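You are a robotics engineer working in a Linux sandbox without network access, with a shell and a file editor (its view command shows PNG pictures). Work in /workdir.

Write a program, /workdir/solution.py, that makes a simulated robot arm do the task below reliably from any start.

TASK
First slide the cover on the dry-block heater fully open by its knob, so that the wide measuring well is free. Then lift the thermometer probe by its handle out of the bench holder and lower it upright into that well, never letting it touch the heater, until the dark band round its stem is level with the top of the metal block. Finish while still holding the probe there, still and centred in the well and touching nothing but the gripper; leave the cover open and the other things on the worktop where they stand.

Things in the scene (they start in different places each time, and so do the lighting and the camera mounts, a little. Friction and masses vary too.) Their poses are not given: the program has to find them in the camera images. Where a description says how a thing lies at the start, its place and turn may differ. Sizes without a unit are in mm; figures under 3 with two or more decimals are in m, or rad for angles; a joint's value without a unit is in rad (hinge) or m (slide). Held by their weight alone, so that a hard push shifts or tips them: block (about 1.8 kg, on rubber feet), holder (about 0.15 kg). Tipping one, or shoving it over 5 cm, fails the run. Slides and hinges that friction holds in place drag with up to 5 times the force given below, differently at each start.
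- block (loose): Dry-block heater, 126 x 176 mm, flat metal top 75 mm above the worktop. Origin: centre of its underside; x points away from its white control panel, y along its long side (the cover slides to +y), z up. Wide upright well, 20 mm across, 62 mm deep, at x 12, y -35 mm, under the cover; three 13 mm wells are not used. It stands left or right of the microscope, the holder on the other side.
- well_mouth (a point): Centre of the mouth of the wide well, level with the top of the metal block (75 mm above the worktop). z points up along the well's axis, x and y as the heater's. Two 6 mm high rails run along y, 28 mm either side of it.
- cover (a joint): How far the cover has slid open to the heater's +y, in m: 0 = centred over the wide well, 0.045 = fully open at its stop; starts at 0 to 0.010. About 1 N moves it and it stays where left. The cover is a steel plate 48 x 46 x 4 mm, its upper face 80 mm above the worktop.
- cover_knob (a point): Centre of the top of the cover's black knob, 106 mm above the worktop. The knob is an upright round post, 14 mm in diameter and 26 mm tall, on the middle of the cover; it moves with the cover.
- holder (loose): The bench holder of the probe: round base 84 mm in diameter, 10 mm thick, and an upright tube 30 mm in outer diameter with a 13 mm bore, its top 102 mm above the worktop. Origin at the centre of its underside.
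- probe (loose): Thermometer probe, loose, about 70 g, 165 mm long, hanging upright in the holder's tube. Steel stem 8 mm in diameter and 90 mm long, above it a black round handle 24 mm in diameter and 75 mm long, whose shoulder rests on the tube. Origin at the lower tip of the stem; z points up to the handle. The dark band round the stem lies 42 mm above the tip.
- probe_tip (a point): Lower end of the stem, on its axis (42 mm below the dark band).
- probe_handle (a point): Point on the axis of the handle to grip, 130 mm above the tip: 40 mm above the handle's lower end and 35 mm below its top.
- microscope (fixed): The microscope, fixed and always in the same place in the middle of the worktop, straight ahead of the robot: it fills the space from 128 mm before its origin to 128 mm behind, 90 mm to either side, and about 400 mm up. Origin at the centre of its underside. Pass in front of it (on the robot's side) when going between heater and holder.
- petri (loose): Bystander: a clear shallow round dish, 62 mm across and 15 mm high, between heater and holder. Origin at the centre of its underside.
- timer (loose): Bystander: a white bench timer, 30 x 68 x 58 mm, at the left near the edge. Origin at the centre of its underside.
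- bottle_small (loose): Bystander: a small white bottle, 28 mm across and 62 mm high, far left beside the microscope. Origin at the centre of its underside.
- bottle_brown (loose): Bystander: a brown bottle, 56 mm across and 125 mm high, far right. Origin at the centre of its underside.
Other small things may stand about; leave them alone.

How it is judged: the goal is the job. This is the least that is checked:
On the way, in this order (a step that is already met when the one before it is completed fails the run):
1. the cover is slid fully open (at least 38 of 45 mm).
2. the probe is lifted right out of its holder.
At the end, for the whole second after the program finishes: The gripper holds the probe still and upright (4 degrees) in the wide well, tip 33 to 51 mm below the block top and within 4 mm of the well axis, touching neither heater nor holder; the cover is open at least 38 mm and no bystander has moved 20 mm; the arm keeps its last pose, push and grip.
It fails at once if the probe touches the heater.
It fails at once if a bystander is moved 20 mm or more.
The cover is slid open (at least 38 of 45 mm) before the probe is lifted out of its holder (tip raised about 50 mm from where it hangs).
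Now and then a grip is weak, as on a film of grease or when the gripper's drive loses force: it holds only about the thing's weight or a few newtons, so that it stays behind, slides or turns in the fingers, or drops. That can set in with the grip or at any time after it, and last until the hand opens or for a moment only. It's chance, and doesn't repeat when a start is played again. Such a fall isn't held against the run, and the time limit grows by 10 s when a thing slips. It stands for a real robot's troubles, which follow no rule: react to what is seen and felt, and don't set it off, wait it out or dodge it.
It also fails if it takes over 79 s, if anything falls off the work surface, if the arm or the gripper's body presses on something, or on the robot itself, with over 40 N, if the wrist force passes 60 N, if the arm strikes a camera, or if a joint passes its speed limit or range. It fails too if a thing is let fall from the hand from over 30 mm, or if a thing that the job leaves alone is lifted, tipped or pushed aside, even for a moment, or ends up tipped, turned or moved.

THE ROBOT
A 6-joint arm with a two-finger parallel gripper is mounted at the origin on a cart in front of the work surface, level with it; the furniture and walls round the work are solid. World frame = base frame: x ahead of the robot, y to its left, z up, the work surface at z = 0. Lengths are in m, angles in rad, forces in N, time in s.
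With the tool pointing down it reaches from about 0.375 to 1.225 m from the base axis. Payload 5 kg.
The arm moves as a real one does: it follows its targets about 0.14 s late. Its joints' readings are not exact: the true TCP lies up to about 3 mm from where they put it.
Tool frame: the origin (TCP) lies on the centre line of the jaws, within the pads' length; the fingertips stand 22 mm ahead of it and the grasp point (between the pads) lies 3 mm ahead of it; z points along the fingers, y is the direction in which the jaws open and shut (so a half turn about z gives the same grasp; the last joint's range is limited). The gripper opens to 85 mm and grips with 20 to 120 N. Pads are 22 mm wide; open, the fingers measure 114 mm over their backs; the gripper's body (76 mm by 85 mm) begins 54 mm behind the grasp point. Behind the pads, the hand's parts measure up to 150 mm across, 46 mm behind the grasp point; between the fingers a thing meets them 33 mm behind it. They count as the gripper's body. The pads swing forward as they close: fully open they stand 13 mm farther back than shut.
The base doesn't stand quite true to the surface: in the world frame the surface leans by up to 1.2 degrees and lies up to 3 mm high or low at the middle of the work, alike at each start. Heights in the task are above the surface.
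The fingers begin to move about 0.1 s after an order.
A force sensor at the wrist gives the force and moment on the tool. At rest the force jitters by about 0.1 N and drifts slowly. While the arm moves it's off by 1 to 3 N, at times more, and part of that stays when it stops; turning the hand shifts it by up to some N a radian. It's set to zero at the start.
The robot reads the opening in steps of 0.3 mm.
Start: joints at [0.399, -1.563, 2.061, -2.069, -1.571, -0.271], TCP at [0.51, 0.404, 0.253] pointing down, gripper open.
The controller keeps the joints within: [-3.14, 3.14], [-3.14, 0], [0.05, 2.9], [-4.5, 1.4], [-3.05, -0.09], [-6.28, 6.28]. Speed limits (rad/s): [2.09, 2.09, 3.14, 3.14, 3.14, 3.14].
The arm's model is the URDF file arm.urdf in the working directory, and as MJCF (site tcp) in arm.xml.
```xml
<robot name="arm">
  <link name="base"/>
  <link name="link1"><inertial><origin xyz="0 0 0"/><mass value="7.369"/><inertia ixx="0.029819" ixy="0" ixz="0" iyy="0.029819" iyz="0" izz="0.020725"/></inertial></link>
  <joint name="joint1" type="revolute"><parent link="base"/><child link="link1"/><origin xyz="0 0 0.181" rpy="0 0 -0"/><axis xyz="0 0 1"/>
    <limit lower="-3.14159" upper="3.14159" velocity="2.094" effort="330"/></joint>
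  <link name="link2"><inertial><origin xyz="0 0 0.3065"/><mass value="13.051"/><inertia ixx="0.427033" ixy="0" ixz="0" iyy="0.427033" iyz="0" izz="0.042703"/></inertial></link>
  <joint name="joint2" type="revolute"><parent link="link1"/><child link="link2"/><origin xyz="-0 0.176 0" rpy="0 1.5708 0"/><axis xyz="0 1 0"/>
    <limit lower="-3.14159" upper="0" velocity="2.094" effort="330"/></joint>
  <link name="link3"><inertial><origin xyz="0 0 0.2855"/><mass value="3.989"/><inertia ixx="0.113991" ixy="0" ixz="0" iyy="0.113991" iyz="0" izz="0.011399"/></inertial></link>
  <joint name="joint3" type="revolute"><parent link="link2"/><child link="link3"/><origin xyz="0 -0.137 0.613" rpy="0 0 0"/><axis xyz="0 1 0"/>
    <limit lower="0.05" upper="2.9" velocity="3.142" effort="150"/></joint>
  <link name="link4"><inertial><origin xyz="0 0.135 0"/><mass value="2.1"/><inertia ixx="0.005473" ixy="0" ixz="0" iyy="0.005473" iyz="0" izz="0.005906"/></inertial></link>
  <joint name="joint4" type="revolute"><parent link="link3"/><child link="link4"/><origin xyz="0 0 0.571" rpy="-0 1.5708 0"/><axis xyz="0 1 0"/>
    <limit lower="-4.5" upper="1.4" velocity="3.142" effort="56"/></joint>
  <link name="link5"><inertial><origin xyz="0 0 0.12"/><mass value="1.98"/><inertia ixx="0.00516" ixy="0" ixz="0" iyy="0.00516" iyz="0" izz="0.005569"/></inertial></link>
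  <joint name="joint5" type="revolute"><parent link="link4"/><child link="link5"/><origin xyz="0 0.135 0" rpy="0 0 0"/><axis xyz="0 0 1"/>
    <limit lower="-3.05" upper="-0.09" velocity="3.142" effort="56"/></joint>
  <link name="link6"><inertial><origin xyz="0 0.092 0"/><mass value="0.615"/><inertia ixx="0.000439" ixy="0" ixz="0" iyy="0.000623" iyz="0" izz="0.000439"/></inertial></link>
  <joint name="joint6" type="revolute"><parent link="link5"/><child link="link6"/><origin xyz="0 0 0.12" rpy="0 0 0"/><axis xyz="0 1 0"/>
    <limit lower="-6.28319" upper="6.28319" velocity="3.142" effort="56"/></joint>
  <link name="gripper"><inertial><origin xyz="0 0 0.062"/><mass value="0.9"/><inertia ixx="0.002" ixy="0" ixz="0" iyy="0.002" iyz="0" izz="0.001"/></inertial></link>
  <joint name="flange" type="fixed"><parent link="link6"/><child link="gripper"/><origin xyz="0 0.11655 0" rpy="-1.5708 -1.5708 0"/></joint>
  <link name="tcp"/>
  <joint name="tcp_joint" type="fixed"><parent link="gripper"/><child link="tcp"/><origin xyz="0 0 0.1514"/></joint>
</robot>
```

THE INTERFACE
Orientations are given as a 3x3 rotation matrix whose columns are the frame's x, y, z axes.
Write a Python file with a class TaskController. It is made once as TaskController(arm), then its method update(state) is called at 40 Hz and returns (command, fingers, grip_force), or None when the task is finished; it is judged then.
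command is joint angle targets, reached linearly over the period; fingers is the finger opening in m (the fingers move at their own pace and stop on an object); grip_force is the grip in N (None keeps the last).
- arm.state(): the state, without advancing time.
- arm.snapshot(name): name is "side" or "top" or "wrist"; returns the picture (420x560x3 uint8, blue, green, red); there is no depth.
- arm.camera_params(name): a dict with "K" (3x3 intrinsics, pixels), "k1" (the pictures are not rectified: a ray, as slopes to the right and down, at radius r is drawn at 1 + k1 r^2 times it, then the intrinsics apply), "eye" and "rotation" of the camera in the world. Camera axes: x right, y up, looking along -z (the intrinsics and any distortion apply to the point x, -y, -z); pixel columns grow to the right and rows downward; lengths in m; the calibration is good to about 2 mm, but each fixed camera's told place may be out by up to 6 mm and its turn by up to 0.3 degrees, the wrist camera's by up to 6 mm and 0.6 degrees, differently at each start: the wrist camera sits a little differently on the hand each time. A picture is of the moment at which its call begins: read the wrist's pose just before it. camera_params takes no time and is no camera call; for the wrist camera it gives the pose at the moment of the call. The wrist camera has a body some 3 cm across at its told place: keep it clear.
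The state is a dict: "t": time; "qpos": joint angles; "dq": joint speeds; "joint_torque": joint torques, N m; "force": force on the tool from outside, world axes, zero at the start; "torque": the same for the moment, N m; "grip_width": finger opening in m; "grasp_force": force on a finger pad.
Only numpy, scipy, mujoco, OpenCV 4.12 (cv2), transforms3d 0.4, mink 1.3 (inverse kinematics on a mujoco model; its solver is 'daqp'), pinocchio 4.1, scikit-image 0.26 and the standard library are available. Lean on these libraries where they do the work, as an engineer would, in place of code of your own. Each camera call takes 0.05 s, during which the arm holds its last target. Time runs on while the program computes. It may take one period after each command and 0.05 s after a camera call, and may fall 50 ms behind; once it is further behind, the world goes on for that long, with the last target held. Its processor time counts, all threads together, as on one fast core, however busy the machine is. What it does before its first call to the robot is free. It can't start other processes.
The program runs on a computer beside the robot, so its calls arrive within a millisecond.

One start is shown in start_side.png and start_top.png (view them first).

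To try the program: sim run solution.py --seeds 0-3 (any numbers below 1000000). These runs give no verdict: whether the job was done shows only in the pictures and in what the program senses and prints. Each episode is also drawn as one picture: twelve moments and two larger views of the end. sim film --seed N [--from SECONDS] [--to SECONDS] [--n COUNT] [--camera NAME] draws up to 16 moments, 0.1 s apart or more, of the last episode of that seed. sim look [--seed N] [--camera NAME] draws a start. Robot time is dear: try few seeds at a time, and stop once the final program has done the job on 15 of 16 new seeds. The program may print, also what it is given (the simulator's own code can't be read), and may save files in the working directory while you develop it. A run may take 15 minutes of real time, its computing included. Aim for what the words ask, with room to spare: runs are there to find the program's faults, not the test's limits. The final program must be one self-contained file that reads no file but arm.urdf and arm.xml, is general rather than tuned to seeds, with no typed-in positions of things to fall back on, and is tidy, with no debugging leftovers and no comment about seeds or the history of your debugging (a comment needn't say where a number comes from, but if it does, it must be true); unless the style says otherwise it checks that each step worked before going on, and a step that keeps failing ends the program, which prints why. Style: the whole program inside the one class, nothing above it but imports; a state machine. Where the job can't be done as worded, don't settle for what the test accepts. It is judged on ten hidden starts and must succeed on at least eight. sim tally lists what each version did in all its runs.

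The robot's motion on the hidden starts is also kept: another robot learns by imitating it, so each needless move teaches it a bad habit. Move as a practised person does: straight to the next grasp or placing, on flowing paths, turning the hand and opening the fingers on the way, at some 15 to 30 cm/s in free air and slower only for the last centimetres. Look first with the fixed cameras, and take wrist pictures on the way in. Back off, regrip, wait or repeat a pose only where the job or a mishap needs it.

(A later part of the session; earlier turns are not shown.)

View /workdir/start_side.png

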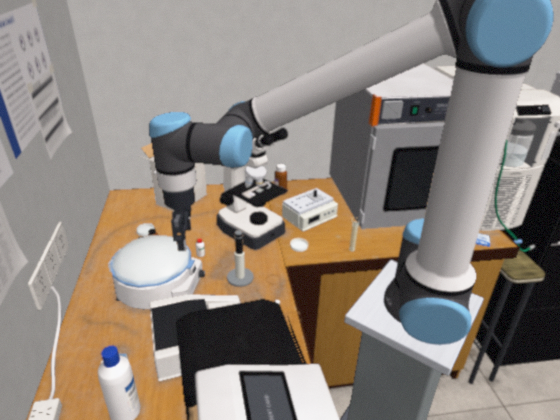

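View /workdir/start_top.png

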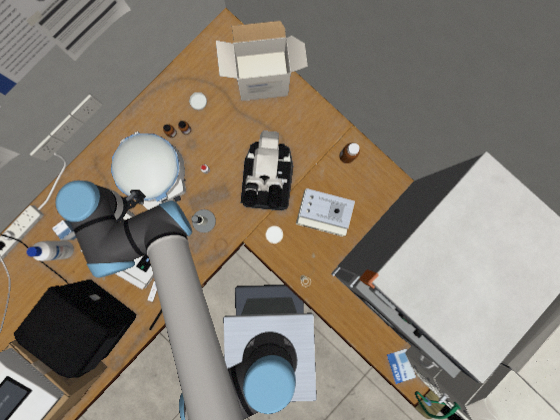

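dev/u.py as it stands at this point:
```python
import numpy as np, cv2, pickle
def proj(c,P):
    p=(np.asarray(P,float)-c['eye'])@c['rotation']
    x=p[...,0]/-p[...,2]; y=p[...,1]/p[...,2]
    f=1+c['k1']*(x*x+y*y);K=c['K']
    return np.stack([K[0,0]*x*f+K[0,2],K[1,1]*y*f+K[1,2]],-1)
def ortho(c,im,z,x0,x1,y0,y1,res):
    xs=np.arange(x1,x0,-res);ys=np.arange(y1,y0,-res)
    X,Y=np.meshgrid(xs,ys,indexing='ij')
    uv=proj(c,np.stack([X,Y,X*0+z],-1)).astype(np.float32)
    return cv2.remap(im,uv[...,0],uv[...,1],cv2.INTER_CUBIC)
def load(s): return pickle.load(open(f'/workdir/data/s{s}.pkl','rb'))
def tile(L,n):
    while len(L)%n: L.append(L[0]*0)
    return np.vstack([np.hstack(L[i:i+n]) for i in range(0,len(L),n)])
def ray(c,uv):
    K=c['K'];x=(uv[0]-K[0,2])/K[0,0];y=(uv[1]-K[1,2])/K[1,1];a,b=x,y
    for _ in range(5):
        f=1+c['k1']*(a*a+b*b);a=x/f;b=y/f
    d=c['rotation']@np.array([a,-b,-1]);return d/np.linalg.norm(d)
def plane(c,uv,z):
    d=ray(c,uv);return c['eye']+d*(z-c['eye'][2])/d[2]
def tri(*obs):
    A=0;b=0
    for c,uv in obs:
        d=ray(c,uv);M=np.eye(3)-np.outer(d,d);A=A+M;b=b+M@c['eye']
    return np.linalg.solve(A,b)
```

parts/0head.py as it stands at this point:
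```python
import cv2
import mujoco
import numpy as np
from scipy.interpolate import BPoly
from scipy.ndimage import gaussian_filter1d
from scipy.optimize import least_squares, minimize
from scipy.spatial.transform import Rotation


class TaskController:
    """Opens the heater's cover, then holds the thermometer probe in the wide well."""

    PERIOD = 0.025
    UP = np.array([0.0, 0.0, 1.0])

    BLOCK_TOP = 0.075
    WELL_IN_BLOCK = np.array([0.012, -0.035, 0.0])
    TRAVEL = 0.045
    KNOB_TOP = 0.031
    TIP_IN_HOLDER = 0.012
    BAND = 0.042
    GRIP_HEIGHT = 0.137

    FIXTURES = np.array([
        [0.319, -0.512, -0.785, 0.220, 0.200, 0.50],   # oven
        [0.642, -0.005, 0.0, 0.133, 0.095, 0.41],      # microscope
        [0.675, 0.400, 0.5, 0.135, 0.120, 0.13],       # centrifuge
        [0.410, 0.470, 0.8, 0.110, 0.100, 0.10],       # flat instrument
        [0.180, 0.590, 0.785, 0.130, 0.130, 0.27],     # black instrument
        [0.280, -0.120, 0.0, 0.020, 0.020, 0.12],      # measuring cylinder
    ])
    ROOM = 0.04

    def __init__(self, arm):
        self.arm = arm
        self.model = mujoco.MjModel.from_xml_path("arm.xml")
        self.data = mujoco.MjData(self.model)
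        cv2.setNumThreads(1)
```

```bash
cd /workdir; cat > parts/0head.py <<'E'
import cv2
import mujoco
import numpy as np
from scipy.interpolate import BPoly
from scipy.ndimage import gaussian_filter1d, maximum_filter1d
from scipy.optimize import minimize


class TaskController:
    """Opens the heater's cover, then holds the thermometer probe in the wide well.

    A state machine: each state is a generator that yields once per control period and
    returns the next state. The fixed cameras find the things roughly; wrist pictures
    taken on the way in refine them, by fitting their outlines in a Kalman filter.

    A hand pose is (x, y, z, slant, bearing): the TCP, how far the hand leans from the
    vertical, and the direction it leans to. The jaws stay level and the camera is on the
    low side. Leaning keeps the wrist clear of the oven and shows the camera the stem.
    """

    PERIOD = 0.025
    UP = np.array([0.0, 0.0, 1.0])

    # Sizes of the things.
    BLOCK_TOP = 0.075
    WELL_IN_BLOCK = np.array([0.012, -0.035, 0.0])
    TRAVEL = 0.045          # of the cover
    KNOB_TOP = 0.031        # above the block
    TUBE_TOP = 0.102        # of the holder
    STEM = 0.090
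    BAND = 0.042            # above the tip
    GRIP_HEIGHT = 0.137     # above the tip

    # Keep-out boxes round the fixed equipment: x, y, turn, half length, half width, top.
    FIXTURES = np.array([
        [0.319, -0.512, -0.785, 0.220, 0.200, 0.50],   # oven
        [0.642, -0.005, 0.0, 0.133, 0.095, 0.41],      # microscope
        [0.675, 0.400, 0.5, 0.135, 0.120, 0.13],       # centrifuge
        [0.410, 0.470, 0.8, 0.110, 0.100, 0.10],       # flat instrument
        [0.180, 0.590, 0.785, 0.130, 0.130, 0.27],     # black instrument
        [0.280, -0.120, 0.0, 0.020, 0.020, 0.12],      # measuring cylinder
    ])

    # Motion.
    ROOM = 0.04                                  # clearance that the planner aims for
    METRIC = np.array([1, 1, 1, 0.2, 0.2])       # path length per unit of each pose entry
    BEARINGS = np.radians(np.arange(-30, 200, 4))
    KNOB_SLANTS = np.radians(np.arange(10, 56, 5))
    PROBE_SLANTS = np.radians([40, 45, 50, 55])
    CRUISE = 0.28
    ACCELERATION = 0.6
    TRIES = 4

    # Layout of the estimated scene.
    MOUNT = slice(0, 6)     # shift and turn of the wrist camera from its told pose
    LEAN = slice(6, 8)      # of the worktop, about x and y
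    WELL = slice(8, 11)
    YAW = 11
    COVER = 12
    HOLDER = slice(13, 16)
    HUNG = slice(16, 18)    # offset of the hanging probe from the holder's axis
    HELD = slice(18, 23)    # shift, roll and pitch of the probe from the intended grip
    FIRST_DOUBT = np.repeat([0.0035, 0.006, 0.012, 0.008, 0.004, 0.04, 0.004, 0.008, 0.004, 0.001, 0.001],
                            [3, 3, 2, 2, 1, 1, 1, 2, 1, 2, 5])

    def __init__(self, arm):
        cv2.setNumThreads(1)
        self.arm = arm
        self.model = mujoco.MjModel.from_xml_path("arm.xml")
        self.data = mujoco.MjData(self.model)
        self.scene = np.zeros(len(self.FIRST_DOUBT))
        self.covariance = np.diag(self.FIRST_DOUBT**2)
E
cat > parts/5fine.py <<'E'

    # ----------------------------------------------------------------- wrist camera

    @staticmethod
    def rotation(*vector):
        """Rotation matrix of a rotation vector."""
        return cv2.Rodrigues(np.array(vector, float))[0]

    @staticmethod
    def project(camera, points):
        """Pixel positions of world points."""
        local = (points - camera["eye"]) @ camera["rotation"]
        slopes = local[..., :2] * [1, -1] / np.maximum(-local[..., 2:], 1e-3)
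        slopes = slopes * (1 + camera["k1"] * np.minimum((slopes**2).sum(-1, keepdims=True), 4))
        return slopes * np.diag(camera["K"])[:2] + camera["K"][:2, 2]

    @staticmethod
    def sample(picture, pixels):
        """Colours of a picture at a grid of pixel positions."""
        return cv2.remap(picture, pixels.astype(np.float32), None, cv2.INTER_LINEAR,
                         borderMode=cv2.BORDER_REPLICATE)

    def doubt(self, entries, spread):
        """Widens the uncertainty of some entries of the scene."""
        added = np.zeros(len(self.scene))
        added[entries] = np.square(spread)
        self.covariance += np.diag(added)

    def mounted(self, told, scene):
        """The wrist camera, corrected for how it sits on the hand."""
        mount = scene[self.MOUNT]
        return {**told, "eye": told["eye"] + told["rotation"] @ mount[:3],
                "rotation": told["rotation"] @ self.rotation(*mount[3:])}

    def frame(self, part, scene, tool=None):
        """Origin and axes of a part; tool is the TCP's position and rotation."""
        if part == "pads":
            return tool
        if part == "held":
            held = scene[self.HELD]
            upright = tool[1] @ np.diag([1, -1, -1]) @ self.rotation(0, -self.holder_attitude[0], 0)
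            axes = upright @ self.rotation(*held[3:], 0)
            return tool[0] + upright @ held[:3] - self.GRIP_HEIGHT * axes[:, 2], axes
        axes = self.rotation(*scene[self.LEAN], 0)
        if part == "holder":
            return scene[self.HOLDER], axes
        if part == "hung":
            return scene[self.HOLDER] + axes @ [*scene[self.HUNG], self.TUBE_TOP - self.STEM], axes
        axes = axes @ self.rotation(0, 0, scene[self.YAW])
        return scene[self.WELL] + (part == "knob") * scene[self.COVER] * axes[:, 1], axes

    def outline(self, part, eye):
        """Points on a part's edges as seen from eye, all in the part's own frame.

        Each row holds the point, the edge's direction, a direction across the edge, and
        whether the picture gets brighter (1), darker (-1) or either (0) that way.
        """
        def rows(points, along, across, shade):
            return np.c_[points, np.broadcast_to(along, points.shape),
                         np.broadcast_to(across, points.shape), np.full(len(points), shade)]

        def line(start, end, count, across=self.UP, shade=0):
            along = np.subtract(end, start)
            return rows(np.linspace(start, end, count + 2)[1:-1], along / np.linalg.norm(along),
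                        across, shade)

        def rim(radius, height, arc, count, shade, centre=(0, 0)):
            middle, half, rise = {"near": (0, 1.2, -1), "far": (np.pi, 1.4, 1), "all": (0, np.pi, 0)}[arc]
            angles = (np.arctan2(eye[1] - centre[1], eye[0] - centre[0]) + middle
                      + half * np.linspace(-1, 1, 2 * count + 1)[1::2])
            out = self.heading(angles)
            return rows(radius * out + [*centre, height], self.heading(angles + np.pi / 2),
                        out + rise * self.UP, shade)

        def flanks(radius, low, high, count, shade):
            graze = np.arccos(min(radius / np.hypot(eye[0], eye[1]), 1))
            return np.vstack([line(radius * out + low * self.UP, radius * out + high * self.UP,
                                   count, out, shade)
                              for out in self.heading(np.arctan2(eye[1], eye[0]) + [-graze, graze])])

        D = self.D
        if part == "pads":
            half = self.sensed["grip_width"] / 2
            end = D['pe'] - 0.0569 + np.sqrt(0.05715**2 - (half - 0.0049)**2)
            half += D['ph']
            edges = []
            for side in (-1, 1):
                inner, outer = side * half, side * (half + D['pt'])
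                edges += [line([D['pw'], inner, end], [D['pw'], outer, end], 4),
                          line([D['pw'], inner, end], [-D['pw'], inner, end], 5, [0, -side, 0], 1),
                          line([D['pw'], inner+side*D['pr'], end], [D['pw'], inner+side*D['pr'], end - 0.035], 5, [0, side, 0], 1)]
        elif part == "block":
            corners = [[-D['x0'], -D['y0'], 0], [D['x1'], -D['y0'], 0], [D['x1'], D['y1'], 0], [-D['x0'], D['y1'], 0]]
            edges = [line(corners[k - 1], corners[k], 14) for k in range(4)]
            edges += [rim(D['sr'], 0, "all", 10, 1, (x, D['sy'])) for x in (-D['sx'], 0, D['sx'])]
        elif part == "well":
            edges = [rim(D['wr'], D['wz'], "all", 48, 1)]
        elif part == "knob":
            edges = [rim(D['kb'], D['kz'], "near", 10, 1), flanks(D['kr'], 0.013, 0.029, 8, 1),
                     rim(D['kt'], self.KNOB_TOP, "far", 8, 1)]
        elif part == "holder":
            edges = [rim(D['br'], D['b0'], "near", 16, 0), rim(D['br'], D['b1'], "far", 16, 0),
                     flanks(D['tr'], 0.02, 0.1, 12, 0), rim(D['tr'], D['tz'], "near", 6, -1)]
        else:
            edges = [rim(D['hr'], D['h0'] if part=='held' else D['h1'], "near", 12, 1), rim(D['rr'], D['r0'], "near", 8, -1),
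                     rim(D['rr'], D['r1'], "near", 8, 1)]
            if part == "hung":
                edges += [flanks(D['hr'], 0.1, 0.148, 10, 1), rim(D['cr'], D['cz'], "far", 8, 0)]
            else:
                edges += [flanks(D['hr'], 0.093, 0.118, 8, 1), flanks(D['st'], 0.003, 0.08, 12, 0),
                          rim(D['bdr'], D['bd0'], "near", 6, 1), rim(D['bdr'], D['bd1'], "near", 6, -1),
                          rim(D['tipr'], D['tipz'], "near", 5, 0)]
        return np.vstack(edges)

    def hidden(self, points, eye, tool, holding):
        """Which world points lie behind the hand or the probe in it."""
        local, start = (points - tool[0]) @ tool[1], (eye - tool[0]) @ tool[1]
        rays = local - start
        behind = rays[:, 0] * (0.035 - start[2]) < -start[0] * rays[:, 2]
        if holding:
            tip, axes = self.frame("held", self.scene, tool)
            start, rays = (eye - tip) @ axes, (points - eye) @ axes
            nearest = start - rays * (rays[:, :2] @ start[:2] / (rays[:, :2]**2).sum(1))[:, None]
            radius = np.where(nearest[:, 2] > self.STEM - 0.012, 0.014, 0.0055)
            behind |= (nearest[:, 2] > -0.007) & (np.hypot(nearest[:, 0], nearest[:, 1]) < radius)
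        return behind

    def trace(self, view, parts, scene):
        """Where the parts' visible edges fall in a wrist picture.

        Returns the pixels, their normals, their shades, how far each moves along its normal
        per unit of each scene entry, and the index of each one's part.
        """
        tool, camera = view["tool"], self.mounted(view["camera"], scene)
        frames = [self.frame(part, scene, tool) for part in parts]
        edges = [self.outline(part, (camera["eye"] - origin) @ axes)
                 for part, (origin, axes) in zip(parts, frames)]
        owners = np.repeat(np.arange(len(parts)), [len(edge) for edge in edges])

        def placed(trial):
            moved = [self.frame(part, trial, tool) for part in parts]
            return np.vstack([origin + edge[:, :3] @ axes.T for edge, (origin, axes) in zip(edges, moved)])

        def stepped(columns):
            ways = np.vstack([edge[:, columns] @ axes.T for edge, (_, axes) in zip(edges, frames)])
            return self.project(camera, points + 1e-4 * ways) - pixels

        points = placed(scene)
        pixels = self.project(camera, points)
        normals = stepped(slice(3, 6))[:, ::-1] * [1, -1]
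        normals /= np.linalg.norm(normals, axis=1, keepdims=True) + 1e-12
        normals[(normals * stepped(slice(6, 9))).sum(1) < 0] *= -1
        slopes = np.stack([((self.project(self.mounted(view["camera"], trial), placed(trial)) - pixels)
                            * normals).sum(1) / 1e-5 for trial in scene + 1e-5 * np.eye(len(scene))], 1)
        shown = ((pixels > 4) & (pixels < np.array(view["picture"].shape[1::-1]) - 5)).all(1)
        if parts[0] not in ("pads", "held"):
            shown &= ~self.hidden(points, camera["eye"], tool, self.holding)
        return [values[shown] for values in (pixels, normals, np.vstack(edges)[:, 9], slopes, owners)]

    def edge_strength(self, view, pixels, normals, shades, span):
        """Contrast at each whole pixel from -span to span along the normals."""
        steps = np.arange(-span - 1, span + 2)[:, None]
        colours = self.sample(view["picture"], pixels[:, None] + steps * normals[:, None])
        change = colours[:, 2:] - colours[:, :-2]
        return np.where(shades[:, None] == 0, np.sqrt((change**2).mean(2)),
                        np.maximum(shades[:, None] * change.mean(2), 0))

    def capture(self, view, pixels, normals, shades, slopes):
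        """The likely change of the scene that lays an outline best on the picture's edges."""
        span, random = 70, np.random.default_rng(0)
        strength = self.edge_strength(view, pixels, normals, shades, span)
        strength = strength**2 / (strength**2 + 15**2)
        root = np.linalg.cholesky(self.covariance)
        _, _, modes = np.linalg.svd(slopes @ root, full_matrices=False)
        root = root @ modes[:7].T
        moves = (slopes @ root).T
        best = np.zeros((1, 7))
        spread = np.sqrt((moves**2).mean(1))
        for step, blur in ((np.inf, 7), (3, 5), (1.5, 3), (0.7, 2)):
            trials = (best[np.arange(1000) % len(best)]
                      + random.normal(size=(1000, 7)) * np.minimum(step / (spread + 1e-9), 1))
            trials[:len(best)] = best
            columns = np.clip(np.rint(trials @ moves).astype(int) + span, 0, 2 * span)
            support = maximum_filter1d(strength, blur, 1)[np.arange(len(pixels)), columns].sum(1)
            best = trials[np.argsort(0.3 * (trials**2).sum(1) - support)[:20]]
        return root @ best[0]

    def fit(self, view, *parts):
        """Updates the scene from the parts' edges in a wrist picture, if all are recognised."""
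        pixels, normals, shades, slopes, owners = self.trace(view, parts, self.scene)
        if np.bincount(owners, minlength=len(parts)).min() < 12:
            return False
        scene = self.scene + self.capture(view, pixels, normals, shades, slopes)
        prior = np.linalg.inv(self.covariance)
        for span in (5, 3):
            pixels, normals, shades, slopes, owners = self.trace(view, parts, scene)
            if np.bincount(owners, minlength=len(parts)).min() < 10:
                return False
            strength = self.edge_strength(view, pixels, normals, shades, span)
            before, here, after = strength[:, :-2], strength[:, 1:-1], strength[:, 2:]
            steps = np.arange(1 - span, span)
            peaks = (here >= before) & (here > after) & (here > 6)
            pick = np.arange(len(here)), (peaks * np.sqrt(here) * np.exp(-(steps / span)**2)).argmax(1)
            offsets = (steps + (after - before) / np.maximum(4 * here - 2 * before - 2 * after, 1e-6))[pick]
            measured, misses = offsets + slopes @ (scene - self.scene), offsets
            for tolerance in (span / 2, 1.2, 0.8, 0.6):
                weights = peaks[pick] / (1 + (misses / tolerance)**2)**2
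                information = prior + slopes.T @ (weights[:, None] * slopes)
                change = np.linalg.solve(information, slopes.T @ (weights * measured))
                misses = measured - slopes @ change
            scene = self.scene + change
        matched = np.bincount(owners, peaks[pick] & (abs(misses) < 1.2)) / np.bincount(owners)
        self.dbg = dict(view=view, parts=parts, scene=scene, matched=matched, px=pixels + normals * (offsets - misses)[:, None], ok=peaks[pick] & (abs(misses) < 1.2), misses=misses)  # DBG
        if matched.min() < 0.55:
            return False
        self.scene, self.covariance = scene, np.linalg.inv(information)
        return True
E
cat > dev/dims.py <<'E'
D={k:v/1000 for k,v in dict(pe=22,ph=0,pt=7,pw=11,pr=1.2,x0=48,x1=48,y0=50,y1=120,sr=6.6,sx=24,sy=98,wr=10.2,wz=0,kb=8.3,kz=5,kr=7,kt=6.5,br=42,b0=0.5,b1=9.5,tr=15,tz=101,hr=12,h0=91,h1=91,rr=12.2,r0=149,r1=153.5,cr=10.5,cz=165,st=4,bdr=4.2,bd0=40.5,bd1=43.5,tipr=3.7,tipz=0.5).items()}
E
cat > dev/tf.py <<'E'
import os,sys,time,pickle
os.chdir('/workdir');sys.path.insert(0,'dev')
from u import tile
from dims import D
exec(''.join(open(f'parts/{n}.py').read() for n in ['0head','3plan','5fine']))
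np.set_printoptions(precision=1,suppress=True,linewidth=220)
def draw(g,im):
    for p,o in zip(g['px'],g['ok']): cv2.circle(im,tuple(((p+.5)*2*16-8).astype(int)),24,(0,255,0) if o else (0,0,255),-1,16,4)
for s in [2,5,7]:
    rec,log,sc=pickle.load(open(f'data/g{s}.pkl','rb'))
    C=TaskController(None);C.D=D;C.scene[8:16]=sc;C.holding=False;C.holder_attitude=log[-1][1][3:];L=[]
    for tag,c,im,tool,st in rec:
        C.sensed=st;v=dict(camera=c,tool=tool,picture=cv2.GaussianBlur(im.astype(np.float32),(0,0),.7));o=cv2.resize(im,None,fx=2,fy=2)
        C.doubt(C.WELL,.0004);C.doubt(C.HOLDER,.0004);C.holding=tag=='carry'
        if C.holding:C.doubt(C.HELD,[.0005,.0002,.01,.005,.04])
        t0=time.process_time();r=[]
        for P in dict(knob=[['pads'],['block','knob']],probe=[['pads'],['holder','hung']],carry=[['held'],['block','knob']])[tag]:
            C.dbg=None;ok=C.fit(v,*P);r.append((int(ok),C.dbg and (C.dbg['matched']*100).astype(int).tolist()))
            if C.dbg:draw(C.dbg,o)
        print(s,tag,C.scene*1000,r,'%.0fms'%((time.process_time()-t0)*1e3));L.append(o[:,200:840])
    cv2.imwrite(f'pics/g{s}.png',tile([L[i] for i in [2,4,8,10,12,17]],3))
E
OMP_NUM_THREADS=1 python3 dev/tf.py
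```

View /workdir/pics/g7.png

```text
2 knob [  -1.3    4.6   -2.5    2.6   -0.5    2.4    0.     0.   460.2  164.1   75.  -244.3    5.   508.  -219.     0.     0.     0.     0.     0.     0.     0.     0. ] [(1, [82]), (0, None)] 25ms
2 knob [  -1.5    4.7   -2.6    2.7   -1.6    2.8    0.     0.   460.2  164.1   75.  -244.3    5.   508.  -219.     0.     0.     0.     0.     0.     0.     0.     0. ] [(1, [82]), (0, [100, 38])] 43ms
2 knob [  -1.6    4.6   -2.6    2.9   -2.4    3.1    0.     0.   460.2  164.1   75.  -244.3    5.   508.  -219.     0.     0.     0.     0.     0.     0.     0.     0. ] [(1, [82]), (0, [91, 50])] 46ms
2 knob [  -1.7    5.    -2.8    0.3   -2.5    3.9   12.2   -9.   454.6  161.9   73.4 -255.     6.5  508.  -219.     0.     0.     0.     0.     0.     0.     0.     0. ] [(1, [82]), (1, [74, 76])] 49ms
2 knob [  -1.8    4.8   -2.7    2.    -3.4    4.4   12.4  -12.3  454.8  162.1   73.  -254.     6.5  508.  -219.     0.     0.     0.     0.     0.     0.     0.     0. ] [(1, [82]), (1, [78, 76])] 46ms
2 knob [  -1.8    4.8   -2.7    1.7   -3.5    4.8   10.5  -15.5  454.7  161.9   73.  -252.9    6.4  508.  -219.     0.     0.     0.     0.     0.     0.     0.     0. ] [(1, [82]), (1, [66, 100])] 42ms
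2 probe [  -1.9    5.    -2.8    0.2   -3.8    4.4    9.   -14.3  454.7  161.7   73.  -253.4    6.4  509.9 -222.9   -3.3    1.     0.2    0.     0.     0.     0.     0. ] [(1, [82]), (1, [79, 100])] 37ms
2 probe [  -2.1    5.3   -2.9   -1.8   -5.5    5.     7.2  -13.6  454.7  161.6   72.9 -252.1    6.4  510.7 -222.9   -2.6    1.     0.     0.     0.     0.     0.     0. ] [(1, [82]), (1, [74, 82])] 38ms
2 probe [  -2.3    5.4   -2.9   -2.1   -6.7    5.4    7.2  -12.8  454.7  161.6   72.9 -251.3    6.4  511.2 -222.4   -2.7    1.    -0.2    0.     0.     0.     0.     0. ] [(1, [82]), (1, [70, 82])] 43ms
2 probe [  -2.3    5.3   -2.9   -1.6   -6.7    5.5    7.7  -11.3  454.7  161.6   72.9 -251.6    6.4  510.9 -222.4   -3.5    1.    -0.3    0.     0.     0.     0.     0. ] [(1, [82]), (1, [57, 82])] 42ms
2 probe [  -2.3    5.4   -2.9   -2.    -6.3    5.8    6.6  -10.7  454.7  161.5   72.9 -251.8    6.4  510.  -222.8   -3.1    0.9   -0.3    0.     0.     0.     0.     0. ] [(1, [82]), (1, [69, 93])] 38ms
2 probe [  -2.3    5.4   -3.    -2.3   -6.3    6.     6.3   -9.5  454.7  161.5   72.9 -252.     6.4  509.5 -223.1   -3.2    0.8   -0.3    0.     0.     0.     0.     0. ] [(1, [82]), (1, [70, 100])] 36ms
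2 carry [  -2.3    5.4   -3.    -2.3   -6.3    6.     6.3   -9.5  454.7  161.5   72.9 -252.     6.4  509.5 -223.1   -3.2    0.8   -0.3    0.     0.     0.     0.     0. ] [(0, [48]), (0, None)] 30ms
2 carry [  -2.3    5.4   -3.    -2.3   -6.3    6.     6.3   -9.5  454.7  161.5   72.9 -252.     6.4  509.5 -223.1   -3.2    0.8   -0.3    0.     0.     0.     0.     0. ] [(0, [50]), (0, None)] 31ms
2 carry [  -2.3    5.4   -3.    -2.3   -6.3    6.     6.3   -9.5  454.7  161.5   72.9 -252.     6.4  509.5 -223.1   -3.2    0.8   -0.3    0.     0.     0.     0.     0. ] [(0, [16]), (0, None)] 33ms
2 carry [  -2.3    5.4   -3.    -2.3   -6.3    6.     6.3   -9.5  454.7  161.5   72.9 -252.     6.4  509.5 -223.1   -3.2    0.8   -0.3    0.     0.     0.     0.     0. ] [(0, [12]), (0, None)] 35ms
2 carry [  -2.3    5.4   -3.    -2.3   -6.3    6.     6.3   -9.5  454.7  161.5   72.9 -252.     6.4  509.5 -223.1   -3.2    0.8   -0.3    0.     0.     0.     0.     0. ] [(0, [21]), (0, None)] 40ms
2 carry [  -2.2    5.3   -2.8   -1.4   -5.6    6.6    6.6   -8.5  458.1  163.6   73.4 -251.9    6.5  509.2 -223.    -3.2    0.8   -0.3    0.     0.     0.     0.     0. ] [(0, [14]), (1, [90, 76])] 54ms
5 knob [  -1.9   -3.5   -4.    -0.8    0.4    2.2    0.     0.   528.3 -252.1   75.  -104.7    5.   553.   171.     0.     0.     0.     0.     0.     0.     0.     0. ] [(1, [67]), (0, None)] 20ms
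5 knob [  -2.1   -3.3   -4.    -1.9   -0.8    2.9    4.9    0.3  532.9 -254.9   71.  -128.8    8.3  553.   171.     0.     0.     0.     0.     0.     0.     0.     0. ] [(1, [78]), (1, [95, 73])] 46ms
5 knob [  -2.1   -3.4   -4.    -1.    -0.7    3.     6.4    0.4  532.6 -254.8   71.  -128.8    8.1  553.   171.     0.     0.     0.     0.     0.     0.     0.     0. ] [(1, [82]), (1, [93, 58])] 47ms
5 knob [  -2.2   -3.4   -3.9   -0.8   -1.7    3.     9.4   -0.   532.  -254.3   71.6 -126.8    8.1  553.   171.     0.     0.     0.     0.     0.     0.     0.     0. ] [(1, [82]), (1, [85, 61])] 46ms
5 knob [  -2.3   -3.4   -4.    -0.7   -1.8    3.4    9.2    0.1  532.  -254.4   71.6 -126.4    8.1  553.   171.     0.     0.     0.     0.     0.     0.     0.     0. ] [(1, [82]), (0, None)] 16ms
5 knob [  -2.3   -3.5   -4.    -0.6   -1.8    3.5    9.3    0.2  532.  -254.4   71.5 -126.3    8.2  553.   171.     0.     0.     0.     0.     0.     0.     0.     0. ] [(1, [71]), (0, [15, 13])] 39ms
5 probe [  -2.3   -3.5   -4.1   -0.6   -1.9    3.5    9.4    0.2  532.1 -254.4   71.5 -126.3    8.2  553.   171.     0.     0.     0.     0.     0.     0.     0.     0. ] [(1, [82]), (0, None)] 16ms
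5 probe [  -2.3   -3.5   -4.1   -0.5   -1.9    3.5    9.3    0.3  532.1 -254.4   71.5 -126.3    8.1  554.3  170.8   -2.7    0.3    0.2    0.     0.     0.     0.     0. ] [(1, [78]), (1, [62, 85])] 40ms
5 probe [  -2.3   -3.6   -4.     0.4   -2.3    3.2    9.5   -0.4  532.1 -254.4   71.5 -126.     8.1  553.9  170.2   -0.8    0.3    0.2    0.     0.     0.     0.     0. ] [(1, [78]), (1, [67, 85])] 40ms
5 probe [  -2.4   -3.7   -4.     1.1   -2.9    2.9    9.1   -0.8  532.3 -254.4   71.4 -126.     8.1  554.2  169.8   -1.7    0.4    0.1    0.     0.     0.     0.     0. ] [(1, [71]), (1, [74, 75])] 43ms
5 probe [  -2.4   -3.8   -4.     1.3   -3.     2.7    9.1   -0.6  532.3 -254.3   71.4 -126.2    8.1  554.5  170.    -1.9    0.4    0.1    0.     0.     0.     0.     0. ] [(1, [60]), (1, [65, 87])] 41ms
5 probe [  -2.5   -3.8   -4.     1.3   -3.4    2.7    9.1   -0.6  532.3 -254.4   71.4 -126.     8.1  554.5  169.5   -2.2    0.3    0.1    0.     0.     0.     0.     0. ] [(1, [75]), (1, [68, 95])] 39ms
5 carry [  -2.5   -3.8   -4.     1.3   -3.4    2.7    9.1   -0.6  532.3 -254.4   71.4 -126.     8.1  554.5  169.5   -2.2    0.3    0.1    0.     0.     0.     0.     0. ] [(0, [44]), (0, None)] 34ms
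5 carry [  -2.5   -3.7   -3.9    1.3   -3.5    2.7    9.    -0.6  532.3 -254.4   71.5 -126.     8.1  554.5  169.5   -2.2    0.3    0.1   -1.8   -0.2   -4.8    3.4   -7.2] [(1, [82]), (0, None)] 29ms
5 carry [  -2.5   -3.7   -3.9    1.2   -3.5    2.7    9.    -0.6  532.3 -254.3   71.5 -126.     8.1  554.5  169.5   -2.1    0.3    0.1   -2.4   -0.1   -5.     2.7  -11.9] [(1, [92]), (0, [26, 26])] 52ms
5 carry [  -2.5   -3.7   -3.9    1.2   -3.5    2.8    9.    -0.6  532.3 -254.3   71.5 -126.     8.1  554.5  169.5   -2.1    0.3    0.1   -2.7   -0.    -5.     2.8  -13.1] [(1, [84]), (0, None)] 29ms
5 carry [  -2.5   -3.7   -3.9    1.2   -3.5    2.8    9.    -0.6  532.3 -254.3   71.5 -126.     8.1  554.5  169.5   -2.1    0.3    0.1   -2.9    0.    -5.1    3.4  -13. ] [(1, [83]), (0, None)] 31ms
5 carry [  -2.5   -3.7   -3.9    1.2   -3.5    2.8    9.    -0.6  532.3 -254.3   71.5 -126.     8.1  554.5  169.5   -2.1    0.3    0.1   -3.1    0.    -5.2    1.9  -16.1] [(1, [95]), (0, [27, 4])] 53ms
7 knob [   1.1    2.6   -1.2   -0.6   -0.8   -0.8   -2.9  -10.6  544.  -310.9   71.8 -164.5    5.9  400.   207.     0.     0.     0.     0.     0.     0.     0.     0. ] [(1, [82]), (1, [100, 100])] 39ms
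7 knob [   1.1    2.6   -1.3   -0.6   -0.3   -0.8   -5.1   -8.5  543.7 -310.7   71.7 -162.6    5.7  400.   207.     0.     0.     0.     0.     0.     0.     0.     0. ] [(1, [78]), (1, [100, 70])] 38ms
7 knob [   1.1    2.4   -1.3    0.5   -0.4   -1.    -7.1   -5.6  544.1 -310.4   72.  -162.3    5.3  400.   207.     0.     0.     0.     0.     0.     0.     0.     0. ] [(1, [64]), (1, [86, 70])] 37ms
7 knob [   1.     2.1   -1.1    2.9   -1.1   -1.6   -9.1   -6.1  545.2 -310.2   72.4 -161.1    5.2  400.   207.     0.     0.     0.     0.     0.     0.     0.     0. ] [(1, [67]), (1, [65, 70])] 45ms
7 knob [   1.     1.9   -1.1    4.    -1.4   -2.2   -6.3   -4.8  545.4 -310.5   72.4 -162.8    5.4  400.   207.     0.     0.     0.     0.     0.     0.     0.     0. ] [(1, [64]), (1, [74, 70])] 42ms
7 knob [   1.     1.9   -1.1    4.    -1.5   -2.4   -6.4   -4.8  545.4 -310.5   72.4 -162.9    5.4  400.   207.     0.     0.     0.     0.     0.     0.     0.     0. ] [(1, [82]), (0, [76, 53])] 41ms
7 probe [   0.9    1.9   -1.1    4.    -1.9   -2.6   -6.8   -5.   545.4 -310.5   72.4 -162.7    5.4  400.   207.     0.     0.     0.     0.     0.     0.     0.     0. ] [(1, [82]), (0, None)] 20ms
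7 probe [   0.9    1.9   -1.1    4.    -2.3   -2.8   -7.1   -5.1  545.5 -310.5   72.4 -162.4    5.4  400.   207.     0.     0.     0.     0.     0.     0.     0.     0. ] [(1, [78]), (0, None)] 18ms
7 probe [   0.8    1.9   -1.     4.    -2.8   -2.9   -7.4   -5.2  545.5 -310.6   72.4 -162.2    5.4  400.   207.     0.     0.     0.     0.     0.     0.     0.     0. ] [(1, [82]), (0, None)] 20ms
7 probe [   0.7    2.3   -1.1    1.3   -3.5   -2.7   -4.4   -1.9  545.3 -310.7   72.3 -164.4    5.6  400.9  207.7   -0.5    0.1   -0.9    0.     0.     0.     0.     0. ] [(1, [78]), (1, [69, 83])] 48ms
7 probe [   0.6    2.5   -1.1    0.7   -4.    -2.9   -4.2    0.   545.2 -310.8   72.3 -164.7    5.7  401.2  208.3    0.8    0.2   -0.8    0.     0.     0.     0.     0. ] [(1, [78]), (1, [69, 93])] 39ms
7 probe [   0.6    2.5   -1.     0.3   -4.3   -2.8   -3.9    0.5  545.2 -310.8   72.3 -164.9    5.7  401.   208.4    0.4    0.2   -0.8    0.     0.     0.     0.     0. ] [(1, [82]), (1, [71, 95])] 42ms
7 carry [   0.6    2.5   -1.     0.3   -4.3   -2.8   -3.9    0.5  545.2 -310.8   72.3 -164.9    5.7  401.   208.4    0.4    0.2   -0.8    0.     0.     0.     0.     0. ] [(0, [45]), (0, None)] 33ms
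7 carry [   0.7    2.5   -1.2    0.4   -3.6   -2.6   -3.4    0.7  545.1 -310.8   72.3 -165.3    5.7  400.9  208.3    0.4    0.2   -0.8    1.2    0.4   -2.2   -6.9  -12.3] [(1, [91]), (0, None)] 35ms
7 carry [   0.7    2.5   -1.2    0.4   -3.5   -2.6   -3.3    0.7  545.1 -310.8   72.3 -165.4    5.7  400.9  208.3    0.4    0.2   -0.8    1.5    0.4   -2.2   -6.6   -9.9] [(1, [91]), (0, None)] 29ms
7 carry [   0.7    2.5   -1.2    0.4   -3.5   -2.6   -3.3    0.7  545.1 -310.8   72.3 -165.4    5.7  400.9  208.3    0.4    0.2   -0.8    1.6    0.4   -2.1   -6.8   -8.3] [(1, [87]), (0, None)] 31ms
7 carry [   0.7    2.5   -1.2    0.4   -3.5   -2.6   -3.3    0.7  545.1 -310.8   72.3 -165.4    5.7  400.9  208.3    0.4    0.2   -0.8    1.8    0.4   -2.1   -6.4   -7.2] [(1, [82]), (0, None)] 29ms
7 carry [   0.7    2.4   -1.2    0.9   -3.2   -2.7   -3.2    0.7  544.1 -311.    72.1 -165.6    5.6  400.9  208.4    0.4    0.2   -0.8    1.9    0.4   -2.    -6.1   -7.2] [(1, [88]), (1, [100, 75])] 47ms
```

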